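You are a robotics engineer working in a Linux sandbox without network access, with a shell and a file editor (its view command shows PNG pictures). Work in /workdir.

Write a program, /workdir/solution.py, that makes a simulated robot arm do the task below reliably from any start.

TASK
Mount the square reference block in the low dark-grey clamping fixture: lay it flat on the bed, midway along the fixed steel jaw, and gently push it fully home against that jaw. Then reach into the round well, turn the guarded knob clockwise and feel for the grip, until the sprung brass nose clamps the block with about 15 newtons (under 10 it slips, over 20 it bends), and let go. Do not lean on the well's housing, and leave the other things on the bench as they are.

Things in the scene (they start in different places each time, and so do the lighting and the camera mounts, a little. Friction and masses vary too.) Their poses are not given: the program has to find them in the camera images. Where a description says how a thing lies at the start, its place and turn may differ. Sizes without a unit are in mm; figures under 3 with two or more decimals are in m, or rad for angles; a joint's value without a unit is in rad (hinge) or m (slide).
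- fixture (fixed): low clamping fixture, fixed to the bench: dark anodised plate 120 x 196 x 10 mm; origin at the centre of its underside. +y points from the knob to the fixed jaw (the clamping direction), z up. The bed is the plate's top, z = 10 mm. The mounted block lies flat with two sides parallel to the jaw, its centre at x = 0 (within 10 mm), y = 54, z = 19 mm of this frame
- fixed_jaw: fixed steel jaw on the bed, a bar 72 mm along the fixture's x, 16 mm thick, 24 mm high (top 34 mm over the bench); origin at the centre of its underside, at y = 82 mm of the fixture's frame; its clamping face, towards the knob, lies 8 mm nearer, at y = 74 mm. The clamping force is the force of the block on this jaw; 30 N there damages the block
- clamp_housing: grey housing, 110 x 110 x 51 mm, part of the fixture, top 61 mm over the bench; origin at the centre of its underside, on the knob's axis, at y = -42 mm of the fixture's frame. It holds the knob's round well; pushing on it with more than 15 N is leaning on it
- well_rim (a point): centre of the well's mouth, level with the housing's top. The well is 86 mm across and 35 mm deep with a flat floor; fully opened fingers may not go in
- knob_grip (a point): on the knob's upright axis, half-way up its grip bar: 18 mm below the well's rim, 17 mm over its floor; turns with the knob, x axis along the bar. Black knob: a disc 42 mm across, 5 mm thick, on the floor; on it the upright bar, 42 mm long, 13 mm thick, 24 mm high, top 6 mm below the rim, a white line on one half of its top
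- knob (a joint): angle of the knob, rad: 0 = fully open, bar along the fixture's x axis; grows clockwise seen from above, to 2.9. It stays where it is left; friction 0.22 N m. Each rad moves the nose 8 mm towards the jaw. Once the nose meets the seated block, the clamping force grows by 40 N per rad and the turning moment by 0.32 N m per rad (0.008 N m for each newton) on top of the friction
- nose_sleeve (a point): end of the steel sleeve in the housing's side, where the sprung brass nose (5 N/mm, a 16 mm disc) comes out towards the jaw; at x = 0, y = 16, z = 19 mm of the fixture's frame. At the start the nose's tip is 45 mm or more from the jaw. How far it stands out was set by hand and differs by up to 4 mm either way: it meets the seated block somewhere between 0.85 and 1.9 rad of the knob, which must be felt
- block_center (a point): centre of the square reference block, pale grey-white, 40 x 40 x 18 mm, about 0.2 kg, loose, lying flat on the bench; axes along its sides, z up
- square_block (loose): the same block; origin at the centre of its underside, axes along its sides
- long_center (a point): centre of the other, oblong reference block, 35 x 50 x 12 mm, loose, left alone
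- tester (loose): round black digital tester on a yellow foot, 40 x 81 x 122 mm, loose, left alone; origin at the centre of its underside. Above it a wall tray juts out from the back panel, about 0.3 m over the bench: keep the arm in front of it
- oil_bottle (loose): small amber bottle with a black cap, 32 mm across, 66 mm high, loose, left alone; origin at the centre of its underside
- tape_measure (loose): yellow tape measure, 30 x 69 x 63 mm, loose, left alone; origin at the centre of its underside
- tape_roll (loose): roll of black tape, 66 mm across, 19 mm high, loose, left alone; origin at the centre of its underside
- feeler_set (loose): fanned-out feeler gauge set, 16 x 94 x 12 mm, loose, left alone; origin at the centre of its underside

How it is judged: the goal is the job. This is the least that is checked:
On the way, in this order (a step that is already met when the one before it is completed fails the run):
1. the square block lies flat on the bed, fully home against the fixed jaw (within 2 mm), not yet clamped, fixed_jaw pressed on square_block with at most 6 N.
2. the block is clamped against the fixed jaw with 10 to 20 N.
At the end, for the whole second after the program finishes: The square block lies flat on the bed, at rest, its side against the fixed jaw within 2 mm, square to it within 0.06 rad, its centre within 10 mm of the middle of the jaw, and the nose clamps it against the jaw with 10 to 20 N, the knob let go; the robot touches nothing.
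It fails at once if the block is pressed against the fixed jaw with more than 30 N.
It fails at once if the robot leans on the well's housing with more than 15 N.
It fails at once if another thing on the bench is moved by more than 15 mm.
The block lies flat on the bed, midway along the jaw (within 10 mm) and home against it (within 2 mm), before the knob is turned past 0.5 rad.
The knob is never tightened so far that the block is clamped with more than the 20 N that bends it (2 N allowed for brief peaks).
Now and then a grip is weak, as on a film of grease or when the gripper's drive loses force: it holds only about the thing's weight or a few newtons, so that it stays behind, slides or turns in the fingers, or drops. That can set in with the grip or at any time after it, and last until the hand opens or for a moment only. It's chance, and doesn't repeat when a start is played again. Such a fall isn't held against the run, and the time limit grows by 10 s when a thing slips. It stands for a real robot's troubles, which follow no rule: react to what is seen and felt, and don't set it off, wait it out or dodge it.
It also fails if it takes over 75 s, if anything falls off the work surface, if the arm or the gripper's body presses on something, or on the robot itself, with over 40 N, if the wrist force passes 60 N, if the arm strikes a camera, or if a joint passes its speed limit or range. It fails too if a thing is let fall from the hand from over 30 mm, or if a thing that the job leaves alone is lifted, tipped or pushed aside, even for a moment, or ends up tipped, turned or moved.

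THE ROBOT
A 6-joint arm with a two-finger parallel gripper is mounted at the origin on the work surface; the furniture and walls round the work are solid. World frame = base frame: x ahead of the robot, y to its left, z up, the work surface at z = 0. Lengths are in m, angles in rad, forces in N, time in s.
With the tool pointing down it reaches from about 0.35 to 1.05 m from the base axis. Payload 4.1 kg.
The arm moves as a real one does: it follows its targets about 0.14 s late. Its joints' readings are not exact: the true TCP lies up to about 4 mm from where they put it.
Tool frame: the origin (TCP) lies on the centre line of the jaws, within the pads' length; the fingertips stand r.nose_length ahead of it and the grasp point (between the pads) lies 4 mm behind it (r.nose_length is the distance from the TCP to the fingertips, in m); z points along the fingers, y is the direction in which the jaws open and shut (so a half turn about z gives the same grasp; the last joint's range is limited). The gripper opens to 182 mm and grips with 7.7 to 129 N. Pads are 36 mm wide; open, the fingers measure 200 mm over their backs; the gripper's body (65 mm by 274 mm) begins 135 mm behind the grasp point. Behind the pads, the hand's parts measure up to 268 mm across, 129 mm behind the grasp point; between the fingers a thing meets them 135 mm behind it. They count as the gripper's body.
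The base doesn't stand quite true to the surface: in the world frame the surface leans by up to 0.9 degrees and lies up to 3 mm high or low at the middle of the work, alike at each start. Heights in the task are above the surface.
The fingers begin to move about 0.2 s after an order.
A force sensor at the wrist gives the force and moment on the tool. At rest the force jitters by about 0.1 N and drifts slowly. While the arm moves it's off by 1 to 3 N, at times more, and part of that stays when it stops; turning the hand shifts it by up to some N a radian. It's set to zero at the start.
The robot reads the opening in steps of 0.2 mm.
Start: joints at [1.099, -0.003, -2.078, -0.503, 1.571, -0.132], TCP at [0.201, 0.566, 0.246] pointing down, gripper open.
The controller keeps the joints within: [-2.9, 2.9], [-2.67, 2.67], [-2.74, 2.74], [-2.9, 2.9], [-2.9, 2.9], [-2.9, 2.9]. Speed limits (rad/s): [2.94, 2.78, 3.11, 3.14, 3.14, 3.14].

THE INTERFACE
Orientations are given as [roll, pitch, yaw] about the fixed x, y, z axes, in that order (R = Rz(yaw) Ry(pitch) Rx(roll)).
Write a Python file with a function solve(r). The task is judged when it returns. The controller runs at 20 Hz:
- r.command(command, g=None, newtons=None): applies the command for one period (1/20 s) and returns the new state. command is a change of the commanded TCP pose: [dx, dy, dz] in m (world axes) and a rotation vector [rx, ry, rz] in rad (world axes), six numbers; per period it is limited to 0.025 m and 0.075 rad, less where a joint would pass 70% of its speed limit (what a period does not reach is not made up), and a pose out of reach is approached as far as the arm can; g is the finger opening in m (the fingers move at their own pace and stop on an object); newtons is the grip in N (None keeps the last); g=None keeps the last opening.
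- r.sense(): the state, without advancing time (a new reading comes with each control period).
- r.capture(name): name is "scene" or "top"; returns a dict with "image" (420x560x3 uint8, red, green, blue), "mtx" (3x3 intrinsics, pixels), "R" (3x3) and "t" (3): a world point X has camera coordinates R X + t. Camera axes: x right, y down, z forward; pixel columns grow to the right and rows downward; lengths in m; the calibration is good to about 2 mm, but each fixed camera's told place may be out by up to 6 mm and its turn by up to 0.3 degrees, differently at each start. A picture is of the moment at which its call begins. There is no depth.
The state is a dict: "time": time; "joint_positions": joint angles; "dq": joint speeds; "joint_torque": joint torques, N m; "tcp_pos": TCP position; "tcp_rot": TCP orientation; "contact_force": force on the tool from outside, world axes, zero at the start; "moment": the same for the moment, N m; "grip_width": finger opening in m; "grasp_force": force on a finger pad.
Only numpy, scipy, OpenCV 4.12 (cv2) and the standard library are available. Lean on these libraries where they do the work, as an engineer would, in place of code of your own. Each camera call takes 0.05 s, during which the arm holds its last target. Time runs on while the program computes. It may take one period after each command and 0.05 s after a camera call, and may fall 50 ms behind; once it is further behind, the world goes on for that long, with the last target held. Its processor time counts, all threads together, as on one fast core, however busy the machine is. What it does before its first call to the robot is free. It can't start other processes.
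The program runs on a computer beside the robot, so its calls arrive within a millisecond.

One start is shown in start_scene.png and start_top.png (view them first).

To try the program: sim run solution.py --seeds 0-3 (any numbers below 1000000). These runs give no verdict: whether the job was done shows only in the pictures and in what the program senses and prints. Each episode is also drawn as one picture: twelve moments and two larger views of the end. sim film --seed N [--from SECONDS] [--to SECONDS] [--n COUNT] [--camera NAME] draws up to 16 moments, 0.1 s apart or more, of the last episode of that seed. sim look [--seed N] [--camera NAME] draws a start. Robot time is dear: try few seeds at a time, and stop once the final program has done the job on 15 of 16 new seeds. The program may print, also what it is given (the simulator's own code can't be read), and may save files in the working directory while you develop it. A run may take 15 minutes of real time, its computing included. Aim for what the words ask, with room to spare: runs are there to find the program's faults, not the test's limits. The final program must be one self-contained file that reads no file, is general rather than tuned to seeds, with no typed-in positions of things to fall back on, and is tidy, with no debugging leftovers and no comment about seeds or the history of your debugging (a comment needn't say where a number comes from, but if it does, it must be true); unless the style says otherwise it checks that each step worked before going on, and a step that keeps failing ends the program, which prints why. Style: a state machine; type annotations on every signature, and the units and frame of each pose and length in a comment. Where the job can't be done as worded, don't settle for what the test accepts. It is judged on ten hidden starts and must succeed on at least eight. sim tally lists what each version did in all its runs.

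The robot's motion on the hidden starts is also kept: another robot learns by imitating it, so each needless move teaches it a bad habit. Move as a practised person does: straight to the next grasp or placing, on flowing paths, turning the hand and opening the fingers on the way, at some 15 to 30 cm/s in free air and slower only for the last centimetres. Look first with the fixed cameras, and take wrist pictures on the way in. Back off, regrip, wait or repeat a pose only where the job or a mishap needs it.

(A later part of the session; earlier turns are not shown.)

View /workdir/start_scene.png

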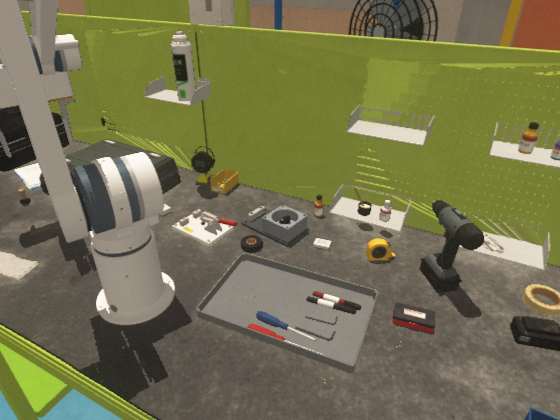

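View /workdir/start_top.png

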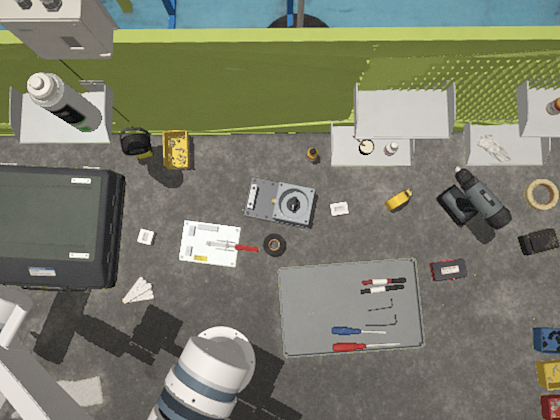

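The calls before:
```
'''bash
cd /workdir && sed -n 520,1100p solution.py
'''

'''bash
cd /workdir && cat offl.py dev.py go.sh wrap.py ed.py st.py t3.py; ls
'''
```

```text
    """
    reach_in, reach_out = (opening / 2 + FINGER_THICKNESS for opening in (BLOCK_OPENING, RELEASE_OPENING))
    lowest = max(abs(roll) * reach_in, roll * reach_out + (lean - roll) * (reach_out - BLOCK[0] / 2))
    lead = BLOCK_LEAD + 0.025 * max(-pitch, 0.0)  # more if the fingers will lean over the jaw
    lowest += abs(pitch) * PAD_WIDTH / 2 + pitch * lead
    return np.array([lead, 0.0, TIP + max(0.007, lowest + 0.0027)])


def seat_pose(fixture: Fixture, held: Array, roll: float, pitch: float, offset: Array) -> Array:
    """Hand pose, seen frame, with the block home, leaning as far from the back panel as it must."""
    for lean in np.arange(roll, 0.45, 0.01):
        raised = BLOCK[0] / 2 * np.sin(lean - roll)
        pose = hand_pose(place(fixture.flat, [0, SEAT_Y, BED_Z + raised]), held,
                         fixture.flat[2] + np.pi / 2, lean, pitch)
        if furniture_gap(pose, offset, PANEL) >= CLEARANCE:
            return pose
    raise Failure("the fixture stands too near the back panel for the hand")


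def way_down(fixture: Fixture, seat: Array, sidestep: float, offset: Array) -> list[Leg]:
    """Legs from the carrying height into the gap between jaw and nose, ending just over the bed.

    They slant towards the jaw all the way, so that the joints' friction is taken up for the push.
    """
    standoff = min((fixture.gap - BLOCK[1]) / 2, 0.004) - sidestep
    back = turn_z(fixture.flat[2]) @ [0.0, -1.0, 0.0]
    spare = furniture_gap(seat, offset, PANEL) - CLEARANCE

    def over(height: float, more: float) -> Array:
        off_panel = max(0.0, 0.2 * (height - 0.01) - spare)
        return shifted(seat, back * (standoff + more) + [-off_panel, 0.0, height])

    return [(over(CARRY_HEIGHT - BED_Z, 0.006), FAST), (over(0.036, 0.0025), NEAR),
            (over(0.020, 0.0002), FINE), (over(0.0015, -0.0008), FINE)]


def transit(start: Array, end: Array) -> list[Leg]:
    """Legs between two hand poses by way of the gates that lie between, turning evenly on the way."""
    gates = [gate for gate, lead in zip(GATES, (-np.inf, 0.15)) if start[1] > gate[1] > end[1] + lead]
    points = np.array([start[:3], *gates, end[:3]])
    covered = np.cumsum(np.linalg.norm(np.diff(points, axis=0), axis=1))
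    return [(np.r_[point, (start + share * (end - start))[3:]], FAST)
            for point, share in zip(points[1:], covered / covered[-1])]


def exposure(picture: Picture, tall_room: Array, fixture: Fixture, block: Block, grasp: Grasp,
             start: Array, offset: Array) -> tuple[float, float]:
    """A cost for the near misses on a grasp's way from `start` to the bed, and the least gap, m."""
    held = grasp.held
    over_bed = way_down(fixture, seat_pose(fixture, held, grasp.roll, grasp.pitch, offset), 0.0, offset)[:1]
    outbound = glide(grasp.pick, grasp.way_out + over_bed)[::2]
    poses = np.vstack([glide(start, grasp.way_in)[::-2], outbound])
    low = swept(poses, finger_points(BLOCK_OPENING, (0.0, 0.03, 0.06)))
    if block.base == 0.0:
        low = np.vstack([low, swept(outbound, outline(rectangle(*held[:2], *BLOCK[:2], held[2]), 2))])
    hand = np.vstack([swept(poses, HAND_POINTS), low]) - offset[:3]
    gap = min(box_gap(hand, FURNITURE), elbow_room(poses), box_gap(local(fixture.flat, low), FIXTURE_BOXES) + 0.002)
    doubtful = min(box_gap(hand, FURNITURE[1:] + CAMERA_DOUBT), furniture_gap(grasp.pick, offset, PANEL + CAMERA_DOUBT))
    tall = picture.sample(low[low[:, 2] < 0.072], tall_room).min(initial=1.0)
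    return float(np.maximum(CLEARANCE - np.array([gap, doubtful, tall]), 0.0) @ [1000, 100, 200]), gap


def plan_grasp(picture: Picture, fixture: Fixture, block: Block, start: Array, offset: Array) -> Grasp:
    """The plainest grasp that keeps the hand clear on its way from the hand pose `start` to the bed.

    Where the hand will have to lean at the bed it leans at the block already, so that the block stays level.
    """
    room, tall_room = free_room(picture, block.flat)
    x, y, block_yaw = block.flat
    seat_yaw = fixture.flat[2] + np.pi / 2
    needed = roll_of(seat_pose(fixture, underside(0.0, 0.0, 0.0), 0.0, 0.0, offset))
    heading = np.arctan2(y, x) - 0.15  # the first joint's angle, roughly; the last one's is this less the yaw
    yaws = [yaw for yaw in block_yaw % (np.pi / 2) + np.arange(-2, 3) * np.pi / 2 if abs(heading - yaw) < 2.75]
    rolls = {min(needed, MAX_ROLL), 0.0, 0.08, -0.08, MAX_ROLL}
    # A lift along the fingers, then an offset towards the base, towards the fixture and up, m.
    routes = ((0.078, 0.0, 0.0, 0.0), (0.03, 0.05, 0.0, 0.048), (0.03, 0.07, 0.04, 0.03), (0.022, 0.12, 0.06, 0.012))

    def effort(yaw: float, roll: float, pitch: float, route: Sequence[float]) -> float:
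        return (0.5 * (abs(yaw - start[5]) + abs(yaw - seat_yaw)) + 3 * abs(roll) + 6 * abs(pitch)
                + 60 * abs(roll * pitch) + 8 * max(needed - roll, 0.0) + 5 * route[1])

    tilts = [(roll, pitch) for roll in rolls for pitch in np.arange(-6, 3) * 0.08 if abs(roll * pitch) < 0.02]
    options = [(yaw, *tilt, route) for yaw, tilt, route in itertools.product(yaws, tilts, routes)]
    best, least = None, np.inf
    for yaw, roll, pitch, route in sorted(options, key=lambda option: effort(*option)):
        cost = effort(yaw, roll, pitch, route)
        if cost >= least:
            break
        held = underside(roll, pitch, max(needed, roll))
        pick = hand_pose(place(block.flat, [0, 0, block.base]), held, yaw, roll, pitch)
        if block.base == 0.0:
            cost += 400 * max(CLEARANCE - picture.sample(swept(pick, finger_points(BLOCK_OPENING)), room).min(), 0.0)
        gap = furniture_gap(pick, offset)
        if gap <= 0.001 or cost + 1000 * max(CLEARANCE - gap, 0.0) >= least:
            continue
        above = withdrawn(pick, route[0])
        aside = shifted(above, [-route[1], route[2] * np.sign(fixture.flat[1] - y), route[3]])
        way_in = transit(start, aside) + [(above, NEAR), (withdrawn(pick, 0.02), NEAR), (pick, FINE)]
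        grasp = Grasp(pick, held, roll, pitch, way_in, [(above, 1.5 * NEAR), (aside, FAST)])
        risk, gap = exposure(picture, tall_room, fixture, block, grasp, start, offset)
        if gap > 0.001 and cost + risk < least:
            best, least = grasp, cost + risk
    if best is None:
        raise Failure("there is no room for the hand round the block")
    return best


def way_to_knob(fixture: Fixture, start: Array, first: list[Leg], offset: Array) -> list[Leg]:
    """Legs from the hand pose `start`, by way of `first`, to the knob's bar.

    The hand leans towards the base if it must, to turn past the furniture.
    """
    engaged = 0.013  # how far the fingers reach down the bar, m
    middle = place(fixture.flat, [0, KNOB_Y, BAR_TOP_Z - engaged / 2])
    latest = fixture.knob + (fixture.gap - BLOCK[1]) / NOSE_TRAVEL + CLAMP_FORCE / FORCE_PER_RAD + 0.25
    yaws = fixture.flat[2] - np.linspace(fixture.knob, latest, 16)
    best, widest = None, 0.001
    for lean in np.arange(0.0, 0.41, 0.01):
        pose = hand_pose(middle, [0, 0, TIP - engaged / 2], np.pi / 2, lean, 0.0)
        sweep = np.array([np.r_[pose[:5], yaw] for yaw in yaws])
        gap = furniture_gap(sweep, offset)
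        if gap <= widest:
            continue
        legs = first + [(withdrawn(sweep[0], OUT_OF_WELL + dip(pose)), FAST), (withdrawn(sweep[0], 0.02), 0.07),
                        (sweep[0], 0.06)]
        gap = min(gap, furniture_gap(glide(start, legs)[::3], offset, FURNITURE[1:]))
        if gap > widest:
            best, widest = legs, gap
        if gap >= CLEARANCE:
            break
    if best is None:
        raise Failure("the knob stands too near the furniture for the hand to turn")
    return best


# --------------------------------------------------------------------------------------------- arm

class Arm:
    """The robot, driven by hand poses in the seen frame."""

    def __init__(self, robot: Any) -> None:
        self.robot = robot
        self.state = robot.sense()
        self.target = self.read_pose(0.0)  # hand pose asked for last, seen frame
        self.sent = [shifted(self.target, START_SAG)] * 2  # the last two hand poses commanded, world frame
        self.ideal = self.target.copy()  # where an arm without friction would now be, world frame
        self.offset = np.zeros(6)  # seen minus world, as now applied
        self.measured_offset = READING_ERROR.copy()  # seen minus world, as last measured
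        self.sighted = False
        self.opening: float | None = None
        self.grip: float | None = None

    def read_pose(self, near_yaw: float) -> Array:
        """The hand pose by the joint readings, world frame, its yaw within pi of `near_yaw`."""
        return pose_of(self.state["tcp_pos"], Rotation.from_euler("xyz", self.state["tcp_rot"]), near_yaw)

    @property
    def pose(self) -> Array:
        """The present hand pose, seen frame."""
        return self.read_pose(self.target[5]) + self.measured_offset

    @property
    def force(self) -> Array:
        """Force on the hand, N, world axes."""
        return np.array(self.state["contact_force"])

    @property
    def width(self) -> float:
        """The fingers' opening, m."""
        return float(self.state["grip_width"])

    def fingers(self, opening: float, grip: float) -> None:
        """Order an opening in m and a grip in N with the next step."""
        self.opening, self.grip = opening, grip

    def step(self, target: Array) -> None:
        """Head for a hand pose for one period, making up most of what joint friction holds back."""
        self.target = target.copy()
        self.offset += 0.35 * (self.measured_offset - self.offset)
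        held_back = np.clip(self.ideal - self.read_pose(target[5]), *np.outer([-1, 1], [0.012] * 3 + [0.04] * 3))
        last = self.sent[-1]
        change = target - self.offset + 0.6 * held_back - last
        change /= max(1.0, np.linalg.norm(change[:3]) / 0.024, np.linalg.norm(change[3:]) / 0.073)
        turn = (attitude(last + change) * attitude(last).inv()).as_rotvec()
        self.state = self.robot.command(np.r_[change[:3], turn], self.opening, self.grip)
        self.advance(last + change)

    def advance(self, command: Array) -> None:
        """Run the model of the arm's lag on by one period."""
        self.ideal = self.ideal + 0.5 * (np.mean(self.sent, axis=0) - self.ideal)
        self.sent = [self.sent[-1], command]

    def hold(self, seconds: float) -> None:
        for _ in range(round(seconds / DT)):
            self.step(self.target)

    def picture(self) -> Picture:
        """A top picture. The arm keeps its target meanwhile."""
        shot = self.robot.capture("top")
        self.state = self.robot.sense()
        self.advance(self.sent[-1])
        return Picture(shot)

    def sight_hand(self) -> None:
        """Take a top picture, and correct the seen-to-world offset by the hand in it."""
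        pose, azimuth = self.pose, float(self.state["joint_positions"][0])
        error = find_hand(self.picture(), pose, azimuth)
        if error is not None:
            self.measured_offset[:2] += error
            self.sighted = True
        print("sight", round(self.state["time"], 2), None if error is None else error * 1000, self.measured_offset[:2] * 1000)  #DEV

    def follow(self, legs: Sequence[Leg], sights: Sequence[float] = ()) -> Iterator[float]:
        """Glide along legs, yielding after each period the distance, m, still to go.

        The hand is sighted on the move at each of the distances to go in `sights`.
        """
        path, due = glide(self.target, legs), sorted(sights)
        to_go = np.cumsum(np.linalg.norm(np.diff(path[::-1, :3], axis=0, prepend=path[-1:, :3]), axis=1))[::-1]
        for target, distance in zip(path, to_go):
            if due and distance < due[-1]:
                due.pop()
                self.sight_hand()  # takes the place of one period
            else:
                self.step(target)
            if np.linalg.norm(self.force) > 30.0:
                raise Failure("the hand ran into something")
            yield float(distance)

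    def move(self, legs: Sequence[Leg]) -> None:
        for _ in self.follow(legs):
            pass

    def await_grip(self) -> None:
        """Hold still until the fingers, ordered shut, have come to rest."""
        widths = [self.width]
        while len(widths) < 20 and not (widths[-1] < widths[0] - 0.002 and np.ptp(widths[-2:]) < 0.0003):
            self.step(self.target)
            widths.append(self.width)

    def release(self, opening: float) -> None:
        """Open the fingers to a width in m, holding still until they have let go."""
        self.opening = opening
        for _ in range(20):
            self.step(self.target)
            if self.width > opening - 0.003:
                break


class KnobFeel:
    """Finds, from the wrench on the turning hand, the knob's angle at which the nose meets the block.

    The knob's moment is its friction, plus a ramp of known slope from that angle on. It is read about
    two axes, which differ when the hand leans: about the knob's it is exact but carries the force
    reading's noise and drift, about the hand's it is quiet but includes the rubbing of the pads.
    """

    def __init__(self, axis: Array) -> None:
        self.axis = axis  # a point on the knob's axis, m, seen frame
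        self.lean = 0.0  # of the hand, rad
        self.samples: list[Array] = []  # [angle, moment about the knob, about the hand, force x, force y]

    def add(self, angle: float, pose: Array, force: Array, moment: Array) -> None:
        """Record the knob's angle, rad, the hand pose, seen frame, and the sensor's wrench, world axes."""
        lever = withdrawn(pose, SENSOR_BACK)[:3] - self.axis
        self.lean = float(np.linalg.norm(pose[3:5]))
        self.samples.append(np.r_[angle, moment[2] + np.cross(lever, force)[2],
                                  attitude(pose).apply([0.0, 0.0, -1.0]) @ moment, force[:2]])

    def bite(self) -> float:
        """The likeliest angle of first contact, rad; infinite while no ramp stands out.

        A generalised least-squares fit: besides noise, each reading may have an offset, a slow drift
        and a share of the side force, whose lever is known to about a mm.
        """
        if len(self.samples) < 6:
            return np.inf
        data = np.array(self.samples)
        angles, side = data[:, :1], data[:, 3:]
        bites = np.r_[np.arange(FIRST_BITE - 0.1, LAST_BITE + 0.08, 0.005), np.inf]
        expected = KNOB_FRICTION + FORCE_PER_RAD * MOMENT_PER_NEWTON * np.maximum(angles - bites, 0.0)
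        drift = np.hypot(0.005, 0.08 * self.lean) ** 2 * np.exp(-0.5 * ((angles - angles.T) / 0.4) ** 2)
        shared = 0.05 ** 2 + drift + 0.0012 ** 2 * side @ side.T
        misfits = np.zeros(len(bites))
        for moments, noise in ((data[:, 1:2], np.hypot(0.009, 0.075 * self.lean)), (data[:, 2:3], 0.01)):
            errors = moments - expected
            misfits += np.sum(errors * np.linalg.solve(shared + noise ** 2 * np.eye(len(data)), errors), axis=0)
        return float(bites[np.argmin(misfits)]) if misfits.min() < misfits[-1] - 12.0 else np.inf


# --------------------------------------------------------------------------------------------- job

class State(Enum):
    LOOK = auto()
    PICK = auto()
    LAY_DOWN = auto()
    PUSH_HOME = auto()
    TAKE_KNOB = auto()
    TIGHTEN = auto()
    LET_GO = auto()
    DONE = auto()
    # Only after a mishap:
    STAND_BACK = auto()
    LOOK_AGAIN = auto()
    REGRIP_BLOCK = auto()
    REGRIP_KNOB = auto()


class Job:
    """The state machine: each state does one step, checks it and returns the next state."""

    first: Picture  # the bench as it was at the start
    fixture: Fixture
    grasp: Grasp
    seat: Array  # hand pose with the held block home, seen frame
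    approach: list[Leg]  # from where the hand is to the start of the way down to the bed
    unloaded: Array  # force reading with the hand empty, N, world axes
    feel: KnobFeel

    def __init__(self, robot: Any) -> None:
        self.arm = Arm(robot)
        self.sidestep = 0.0  # change of the way down towards the jaw, m
        self.disturbed = False  # whether the block has moved in the fingers since it was picked
        self.viewpoints: list[float] = []  # TCP y, m, of the places still to stand back to
        self.tries: Counter[State] = Counter()
        self.trouble = ""  # the last thing that went wrong

    def run(self) -> None:
        state = State.LOOK
        while state is not State.DONE:
            self.tries[state] += 1
            if self.tries[state] > MAX_TRIES:
                raise Failure(f"{state.name} was tried {MAX_TRIES} times; last trouble: {self.trouble}")
            print(state.name, round(self.arm.state["time"], 2))  #DEV
            state = getattr(self, state.name.lower())()

    def mishap(self, trouble: str, remedy: State) -> State:
        print(f"{self.arm.state['time']:.1f} s: {trouble}")
        self.trouble = trouble
        return remedy

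    def holds_block(self) -> bool:
        return BLOCK[0] - 0.004 < self.arm.width < BLOCK[0] + 0.004

    def towards_jaw(self, distance: float) -> Array:
        """A vector along the fixture's y, m, world axes."""
        return distance * turn_z(self.fixture.flat[2])[:, 1]

    def way_up(self) -> list[Leg]:
        """Legs that take the open fingers out from between the jaw and the housing."""
        back = self.towards_jaw(-0.003)
        return [(shifted(withdrawn(self.arm.target, 0.03), back), NEAR),
                (shifted(withdrawn(self.arm.target, 0.068 + dip(self.arm.target)), back + [-0.005, 0.0, 0.0]), NEAR)]

    def look(self) -> State:
        """Find the fixture and the block, and plan the grasp."""
        self.first = self.arm.picture()
        fixture = find_fixture(self.first)
        if fixture is None:
            return self.mishap("the fixture was not found", State.LOOK)
        block = find_block(self.first, fixture, self.first)
        if block is None:
            return self.mishap("the square block was not found", State.LOOK)
        self.fixture, self.grasp = fixture, plan_grasp(self.first, fixture, block, self.arm.target, self.arm.offset)
        print(self.fixture, block, self.grasp.pick[5], self.grasp.roll, self.grasp.pitch)  #DEV
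        return State.PICK

    def pick(self) -> State:
        """Go to the block and close on it."""
        arm, grasp = self.arm, self.grasp
        arm.fingers(BLOCK_OPENING, CARRY_GRIP)
        for to_go in arm.follow(grasp.way_in, sights=(0.075, 0.04)):
            if to_go < 0.022 and not arm.sighted:
                return self.mishap("the hand was not made out in the top picture", State.STAND_BACK)
            if to_go < 0.002:
                arm.fingers(0.0, CARRY_GRIP)
        self.unloaded = arm.force
        arm.await_grip()
        if not self.holds_block():
            return self.mishap("the fingers did not close on the block", State.STAND_BACK)
        pose = arm.pose
        print("pick err", (pose - grasp.pick) * 1000, arm.width)  #DEV
        centre = grasp.pick[:3] + attitude(grasp.pick).apply(grasp.held)
        held = attitude(pose).inv().apply(centre - pose[:3]) * [1, 0, 1]  # the fingers centre it along y
        self.seat = seat_pose(self.fixture, held, grasp.roll, grasp.pitch, arm.offset)
        self.approach, self.sidestep, self.disturbed = grasp.way_out, 0.0, False
        return State.LAY_DOWN

    def lay_down(self) -> State:
        """Carry the block over, and lower it between jaw and nose until the bed is felt."""
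        arm = self.arm
        down = way_down(self.fixture, self.seat, self.sidestep, arm.offset)
        legs = self.approach + down if self.approach else [(shifted(arm.pose, [0, 0, 0.01]), NEAR)] + down[1:]
        for to_go in arm.follow(legs, sights=(0.045,) if self.approach else ()):
            if not self.holds_block():
                return self.mishap("the block slipped out of the fingers", State.STAND_BACK)
            if to_go < 0.04:
                arm.fingers(0.0, LIGHT_GRIP)  # so that it yields if it meets anything
            if to_go < 0.03 and (arm.force - self.unloaded)[2] > 3.0:
                break
        early = arm.pose[2] - self.seat[2]
        if early > 0.013:
            on_jaw = early > (JAW_TOP_Z + NOSE_TOP_Z) / 2 - BED_Z - 0.0015
            self.sidestep += -0.002 if on_jaw else 0.002
            self.approach, self.disturbed = [], True
            return self.mishap(f"the block caught on the {'jaw' if on_jaw else 'nose'}", State.LAY_DOWN)
        if (arm.force - self.unloaded)[2] > 3.0 and early > 0.0025:
            print(f"{arm.state['time']:.1f} s: the block has slid or turned in the fingers; pressing it flat")
            arm.move([(shifted(down[-1][0], [0.0, 0.0, -0.001]), FINE / 2)])
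        elif (arm.force - self.unloaded)[2] < -1.0:  # still hanging: take out the reading's drift
            self.unloaded = arm.force + [0.0, 0.0, BLOCK_WEIGHT]
        while (arm.force - self.unloaded)[2] < -0.4 * BLOCK_WEIGHT:
            if arm.target[2] < self.seat[2] - 0.002:
                return self.mishap("the bed was not felt", State.REGRIP_BLOCK)
            arm.step(shifted(arm.target, [0.0, 0.0, -CREEP * DT]))
        arm.target[2] = arm.pose[2] + 0.0002
        print("bed at", (arm.pose - self.seat) * 1000, arm.force - self.unloaded, arm.width)  #DEV
        return State.PUSH_HOME

    def push_home(self) -> State:
        """Slide the block along the bed until the jaw pushes back, and let go of it."""
        arm, ahead = self.arm, self.towards_jaw(1.0)
        pads = finger_points(BLOCK[0], (0.0, 0.02))
        advance = 0.0008  # the first step is longer, to break the joints free
        while True:
            load = arm.force - self.unloaded
            if -load @ ahead > 2.0 + 0.4 * max(load[2] + BLOCK_WEIGHT, 0.0):  # more than the bed's friction
                break
            if local(self.fixture.flat, swept(arm.target, pads))[:, 1].max() > JAW_FACE_Y - 0.0015:
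                return self.mishap("the jaw was not felt", State.REGRIP_BLOCK)
            lead = (arm.target - arm.pose)[:3] @ ahead  # kept short, or a stuck joint would catch up with a jerk
            ease = np.clip(2e-5 * load[2], 0.0, max(arm.pose[2] + 0.0008 - arm.target[2], 0.0))  # off the bed
            arm.step(shifted(arm.target, ahead * min(advance, max(0.0012 - lead, 0.00003)) + [0.0, 0.0, ease]))
            advance = CREEP * DT
        short = (self.seat - arm.pose)[:3] @ ahead
        print("jaw at", -short * 1000, load, arm.width)  #DEV
        arm.target[:2] = (arm.pose[:3] - 0.0003 * ahead)[:2]
        if not self.holds_block():
            return self.mishap("the block is no longer square in the fingers", State.STAND_BACK)
        arm.release(RELEASE_OPENING)
        if self.disturbed or short > 0.004:
            return self.mishap("the block's seat needs a look", State.STAND_BACK)
        return State.TAKE_KNOB

    def take_knob(self) -> State:
        """Reach into the well with the fingers part open, and close on the bar."""
        arm = self.arm
        legs = way_to_knob(self.fixture, arm.target, self.way_up() if arm.target[2] < RIM_Z else [], arm.offset)
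        knob = legs[-1][0]  #DEV
        arm.fingers(BLOCK_OPENING, LIGHT_GRIP)
        for to_go in arm.follow(legs, sights=(0.04,)):
            if arm.pose[2] > RIM_Z and to_go > 0.02:
                arm.fingers(KNOB_OPENING, LIGHT_GRIP)
            if to_go < 0.002:
                arm.fingers(0.0, LIGHT_GRIP)
        self.unloaded = arm.force
        arm.await_grip()
        print("knob", knob, (arm.pose - knob) * 1000, arm.force, arm.width)  #DEV
        self.feel = KnobFeel(place(self.fixture.flat, [0.0, KNOB_Y, 0.0]))
        return State.TIGHTEN

    def tighten(self) -> State:
        """Turn the knob, giving way to side forces, until the felt clamping force is the wanted one."""
        arm, rate, goal = self.arm, 0.0, np.inf
        angle = start = self.fixture.flat[2] - arm.pose[5]
        top_rate = KNOB_RATE * (1.0 - np.linalg.norm(arm.target[3:5]))  # a leaning hand feels less clearly
        arm.fingers(0.0, KNOB_GRIP)
        while angle < goal - 0.015:
            if not 0.010 < arm.width < 0.0195 or arm.state["grasp_force"] < 0.7 * LIGHT_GRIP:
                return self.mishap("the grip on the knob is not firm", State.REGRIP_KNOB)
            if angle > LAST_BITE + 0.35 and goal == np.inf:
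                raise Failure("the nose was not felt to meet the block")
            pose, force, target = arm.pose, arm.force - self.unloaded, arm.target.copy()
            rate = np.clip((goal - (self.fixture.flat[2] - target[5])) / 0.15, 0.0, min(rate + 0.15, top_rate))
            target[5] -= rate * DT
            target[:3] += 0.3 * (pose[:3] + KNOB_YIELD * (force - np.clip(force, -KNOB_SLACK, KNOB_SLACK)) - target[:3])
            arm.step(target)
            before, angle = angle, self.fixture.flat[2] - arm.pose[5]
            if angle > start + 0.06 and angle - before > 0.1 * DT:
                self.feel.add(angle, arm.pose, arm.force, arm.state["moment"])
                goal = self.feel.bite() + CLAMP_FORCE / FORCE_PER_RAD
            elif rate == 0.0:
                break
        clamping = FORCE_PER_RAD * (angle - self.feel.bite())
        print("bite", self.feel.bite(), "gap says", (self.fixture.gap - .04) / .008 + self.fixture.knob)  #DEV
        if not 12.0 < clamping < 18.0:
            raise Failure(f"the clamping force came out at {clamping:.1f} N")
        print(f"Clamped with about {clamping:.1f} N, by feel")
        return State.LET_GO

    def let_go(self) -> State:
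        """Open the fingers and take them out of the well."""
        arm = self.arm
        arm.release(KNOB_OPENING)
        exits = [withdrawn(arm.target, distance) for distance in np.linspace(OUT_OF_WELL, 0.0, 6)]
        arm.move([(max(exits, key=lambda pose: min(furniture_gap(pose, arm.offset), CLEARANCE / 2)), NEAR)])
        if np.linalg.norm(arm.force - self.unloaded) > 5.0:
            raise Failure("the hand is still touching something")
        return State.DONE

    def stand_back(self) -> State:
        """Take the hand up and out of the top camera's view of where the block may be."""
        arm, grasp = self.arm, self.grasp
        if self.holds_block():
            arm.release(RELEASE_OPENING)
        arm.fingers(BLOCK_OPENING, CARRY_GRIP)
        here, aside = arm.target, grasp.way_out[-1][0]
        if np.linalg.norm(here[:3] - grasp.pick[:3]) < np.linalg.norm(aside[:3] - grasp.pick[:3]):
            legs = grasp.way_out if here[2] < grasp.way_out[0][0][2] else grasp.way_out[1:]
        else:
            legs = self.way_up() if here[2] < RIM_Z + 0.01 else []
        if not self.viewpoints:
            away = 1.0 if here[1] < -0.07 else -1.0
            self.viewpoints = [float(np.clip(here[1] + away * step, -0.40, 0.17)) for step in (0.24, 0.36, -0.24)]
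        viewpoint = np.array([0.40, self.viewpoints.pop(0), 0.13, 0.0, 0.0, np.clip(here[5], 0.0, 1.8)])
        arm.move(legs + [(viewpoint, FAST)])
        return State.LOOK_AGAIN

    def look_again(self) -> State:
        """See where the block has got to: home, or somewhere to pick it from."""
        picture = self.arm.picture()
        block = find_block(picture, self.fixture, self.first)
        if block is None:
            return self.mishap("the block is not to be seen lying flat", State.STAND_BACK)
        self.viewpoints = []
        x, y, _ = local(self.fixture.flat, np.r_[block.flat[:2], 0.0])
        skew = (block.flat[2] - self.fixture.flat[2] + np.pi / 4) % (np.pi / 2) - np.pi / 4
        print("again", block, x, y - SEAT_Y, skew)  #DEV
        if abs(x) < 0.007 and abs(y - SEAT_Y) < 0.0018 and abs(skew) < 0.05:
            return State.TAKE_KNOB
        self.grasp = plan_grasp(picture, self.fixture, block, self.arm.target, self.arm.offset)
        return State.PICK

    def regrip_block(self) -> State:
        """Let the block settle on the bed, and take it afresh, well back from its front face."""
        arm, grasp = self.arm, self.grasp
        self.disturbed = True
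        arm.release(RELEASE_OPENING)
        lean = roll_of(self.seat)
        self.seat = seat_pose(self.fixture, underside(lean, grasp.pitch, lean), lean, grasp.pitch, arm.offset)
        arm.move([(shifted(self.seat, self.towards_jaw(-0.006)), FINE)])
        self.unloaded = arm.force
        arm.fingers(0.0, LIGHT_GRIP)
        arm.await_grip()
        if not self.holds_block():
            return self.mishap("the block is not between the fingers", State.STAND_BACK)
        return State.PUSH_HOME

    def regrip_knob(self) -> State:
        """Open the fingers and close them on the bar afresh."""
        self.arm.target[5] = self.arm.pose[5]
        self.arm.release(KNOB_OPENING)
        self.arm.fingers(0.0, LIGHT_GRIP)
        self.arm.await_grip()
        return State.TIGHTEN


def solve(r: Any) -> None:
    try:
        Job(r).run()
    except Failure as failure:
        print(f"Stopped: {failure}")
```

```text
from dev import *
import solution as S, time, sys
start=np.array([.2,.565,.246,0,0,1.23])
for f in sorted(glob.glob('data/s*.pkl'),key=lambda f:int(f[6:-4])):
    d=pickle.load(open(f,'rb')); pic=S.Picture(d['top']); t0=time.process_time()
    fx=S.find_fixture(pic); t1=time.process_time(); B=S.find_block(pic,fx,pic) if fx else None; b=B and B.flat; t2=time.process_time()
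    try: g=S.plan_grasp(pic,fx,B,start,np.zeros(6))
    except Exception as e: print(f,fx,b,repr(e)); continue
    t3=time.process_time(); seat=S.seat_pose(fx,g.held,g.roll,g.pitch,np.zeros(6))
    print(f[6:-4],fx.flat.round(3),'k %.2f gap %.1f'%(fx.knob,fx.gap*1e3),b.round(3),'yaw %.2f roll %.2f pitch %.2f'%(g.pick[5],g.roll,g.pitch),'out',(g.way_out[-1][0]-g.pick)[:3].round(3),'seat lean %.2f knob lean %.2f'%(np.linalg.norm(seat[3:5]),np.linalg.norm(S.way_to_knob(fx,seat,[(S.withdrawn(seat,.068),.1)],np.zeros(6))[-1][0][3:5])),'t %.2f %.2f %.2f'%(t1-t0,t2-t1,t3-t2))
import pickle,cv2,numpy as np,glob
def load(i): return pickle.load(open(f'data/s{i}.pkl','rb'))
def m(ims,n):
    ims=list(ims)
    while len(ims)%n: ims.append(ims[0]*0)
    return np.vstack([np.hstack(ims[i:i+n]) for i in range(0,len(ims),n)])
def proj(c,X):
    p=(np.asarray(X)@c['R'].T+c['t'])@c['mtx'].T
    return p[...,:2]/p[...,2:]
def ortho(c,z,x0=0.8,y0=0.6,h=650,w=1400,s=0.001):
    A=np.array([[0,-s,x0],[-s,0,y0],[0,0,z]])
    H=c['mtx']@(c['R']@A+np.outer(c['t'],[0,0,1]))
    return cv2.warpPerspective(c['image'],H,(w,h),flags=cv2.INTER_CUBIC|cv2.WARP_INVERSE_MAP)
def ray(c,p):
    return -c['R'].T@c['t'], c['R'].T@np.linalg.inv(c['mtx'])@np.array([*p,1.])
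def tri(d,a,b):
    o1,d1=ray(d['top'],a);o2,d2=ray(d['scene'],b)
    k=np.linalg.lstsq(np.c_[d1,-d2],o2-o1,rcond=None)[0]
    return np.round((o1+k[0]*d1+o2+k[1]*d2)/2,3), round(np.linalg.norm(o1+k[0]*d1-o2-k[1]*d2),3)
from scipy.spatial.transform import Rotation as Ro
np.set_printoptions(precision=4,suppress=True,linewidth=220)
AX=np.array([[0,0,1],[0,1,0],[0,-1,0],[0,1,0],[0,0,1],[1,0,0.]]);LK=np.array([[0,.0787,.3116],[0,0,.4483],[0,0,.4265],[0,0,.2227],[.3075,0,0],[0,0,0]])
def fk(q):
    R=np.eye(3);p=np.zeros(3);a=[];o=[]
    for i in range(6):
        a.append(R@AX[i]);o.append(p); R=R@Ro.from_rotvec(AX[i]*(q[i]-(np.pi/2 if i==4 else 0))).as_matrix(); p=p+R@LK[i]
    a=np.array(a);return p,R@np.array([[0,0,1],[0,-1,0],[1,0,0]]),np.vstack([np.cross(a,p-np.array(o)).T,a.T])
def ik(P,R,q):
    for _ in range(4):
        p,r,J=fk(q); q=q+np.linalg.solve(J,np.r_[P-p,Ro.from_matrix(R@r.T).as_rotvec()])
    return q
def plot(panels,t,W=1800,H=200,fn='pics/z.png'):
    out=[];cols=[(200,0,0),(0,150,0),(0,0,220),(0,160,200),(160,0,160),(90,90,90)]
    t=np.array(t)
    for name,Y in panels:
        Y=np.array(Y,float).reshape(len(t),-1); im=np.full((H,W,3),255,np.uint8); lo,hi=np.nanmin(Y),np.nanmax(Y)+1e-9
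        fx=lambda t_:(t_-t[0])/(t[-1]-t[0])*(W-70)+60; fy=lambda y:H-15-(y-lo)/(hi-lo)*(H-30)
        for k in np.arange(np.ceil(t[0]),t[-1],1): cv2.line(im,(int(fx(k)),0),(int(fx(k)),H),(230,)*3); cv2.putText(im,'%d'%k,(int(fx(k)),H-2),0,.35,(0,0,0))
        st=10**np.floor(np.log10((hi-lo)/2)); st*=1 if (hi-lo)/st<8 else 2
        for y in np.arange(np.ceil(lo/st)*st,hi,st): cv2.line(im,(60,int(fy(y))),(W,int(fy(y))),(225,)*3); cv2.putText(im,'%.4g'%round(y,8),(2,int(fy(y))+4),0,.38,(0,0,0))
        for j in range(Y.shape[1]): cv2.polylines(im,[(np.c_[fx(t),fy(np.nan_to_num(Y[:,j],nan=lo))]*16).astype(np.int32)],False,cols[j%6],1,cv2.LINE_AA,4)
        cv2.putText(im,name,(70,14),0,.5,(0,0,0)); out.append(im)
    cv2.imwrite(fn,np.vstack(out))
#!/bin/bash
cat solution.py $2 wrap.py > devrun.py
sim run devrun.py --seeds $1 > last.log
python3 - <<'P'
import re,os
for blk in re.split(r'(?m)^(?=seed \d+:)',open('last.log').read()):
    k=re.search(r'KEY (\d+)',blk); s=re.match(r'seed (\d+)',blk)
    if k and s: os.rename(f'data/run_{k[1]}.pkl',f'data/r{s[1]}.pkl')
P
grep -v KEY last.log

import pickle as _pk
np.set_printoptions(precision=4,suppress=True,linewidth=200)
_solve=solve
class _R:
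    def __init__(s,r): s.r=r; s.log=[]; s.pics=[]; s.nose_length=r.nose_length
    def sense(s): return s.r.sense()
    def capture(s,n):
        st=s.r.sense(); c=s.r.capture(n); s.pics.append(dict(s=st,name=n,top=c)); return c
    def command(s,c,g=None,newtons=None):
        st=s.r.command(c,g,newtons); a=_ARM[0]; s.log.append(dict(st,target=a.target-a.offset,g=g,n=newtons,c=c)); return st
_ARM=[]
_init=Arm.__init__
def _i(self,robot): _init(self,robot); _ARM[:]=[self]
Arm.__init__=_i
def solve(r):
    w=_R(r)
    try:
        _solve(w)
        for n in ('top','scene'): w.capture(n)
    finally:
        k='%08d'%(abs(w.pics[0]['top']['t'][0])*1e8); _pk.dump((w.log,w.pics),open(f'data/run_{k}.pkl','wb')); print('KEY',k)
s=open('solution.py').read()
def rep(a,b):
    global s
    assert s.count(a)==1,(s.count(a),a)
    s=s.replace(a,b)
def between(a,b,new):
    global s
    i=s.index(a); j=s.index(b,i) if b else len(s)
    s=s[:i]+new+s[j:]
def save(): open('solution.py','w').write(s)
from dev import *
import sys, solution as S
for seed in sys.argv[1:]:
    log,pics=pickle.load(open(f'data/r{seed}.pkl','rb'))
    g=lambda k:np.array([s[k] for s in log]); F=g('contact_force'); w=g('grip_width'); z=g('tcp_pos')[:,2]; gf=g('grasp_force'); t=g('time')
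    blk=(w>.036)&(w<.045)&(gf>.5); kb=(w<.024)&(gf>.5); free=~blk&~kb; lt=blk&(gf<9)
    f=lambda m,c:np.linalg.norm(F[m][:,c],axis=1).max(initial=0)
    Q=g('joint_positions')
    print(seed,'push %.1f bed %.1f | blk %.1f | knob xy %.1f z %.1f | free %.1f @%.1f | q3 %.2f q6 %.2f %.2f | T %.1f'%(f(lt,[0,1]),F[lt,2].max(initial=0),f(blk&~lt,[0,1,2]),f(kb,[0,1]),f(kb,[2]),f(free,[0,1,2]),t[free][np.linalg.norm(F[free],axis=1).argmax()],Q[:,2].min(),Q[:,5].min(),Q[:,5].max(),t[-1]))
_ph=Job.push_home
def ph(self):
    self.disturbed=True
    return _ph(self)
Job.push_home=ph
data
dev.py
devrun.py
ed.py
est.py
est2.py
exp1.py
exp2.py
exp3.py
go.sh
grab.log
grab.py
kin.py
kn.py
last.log
mc.py
o2.log
offl.py
pics
pl.py
solution.py
st.py
start_scene.png
start_top.png
t1.py
t2.py
t3.py
vis.py
wrap.py
```

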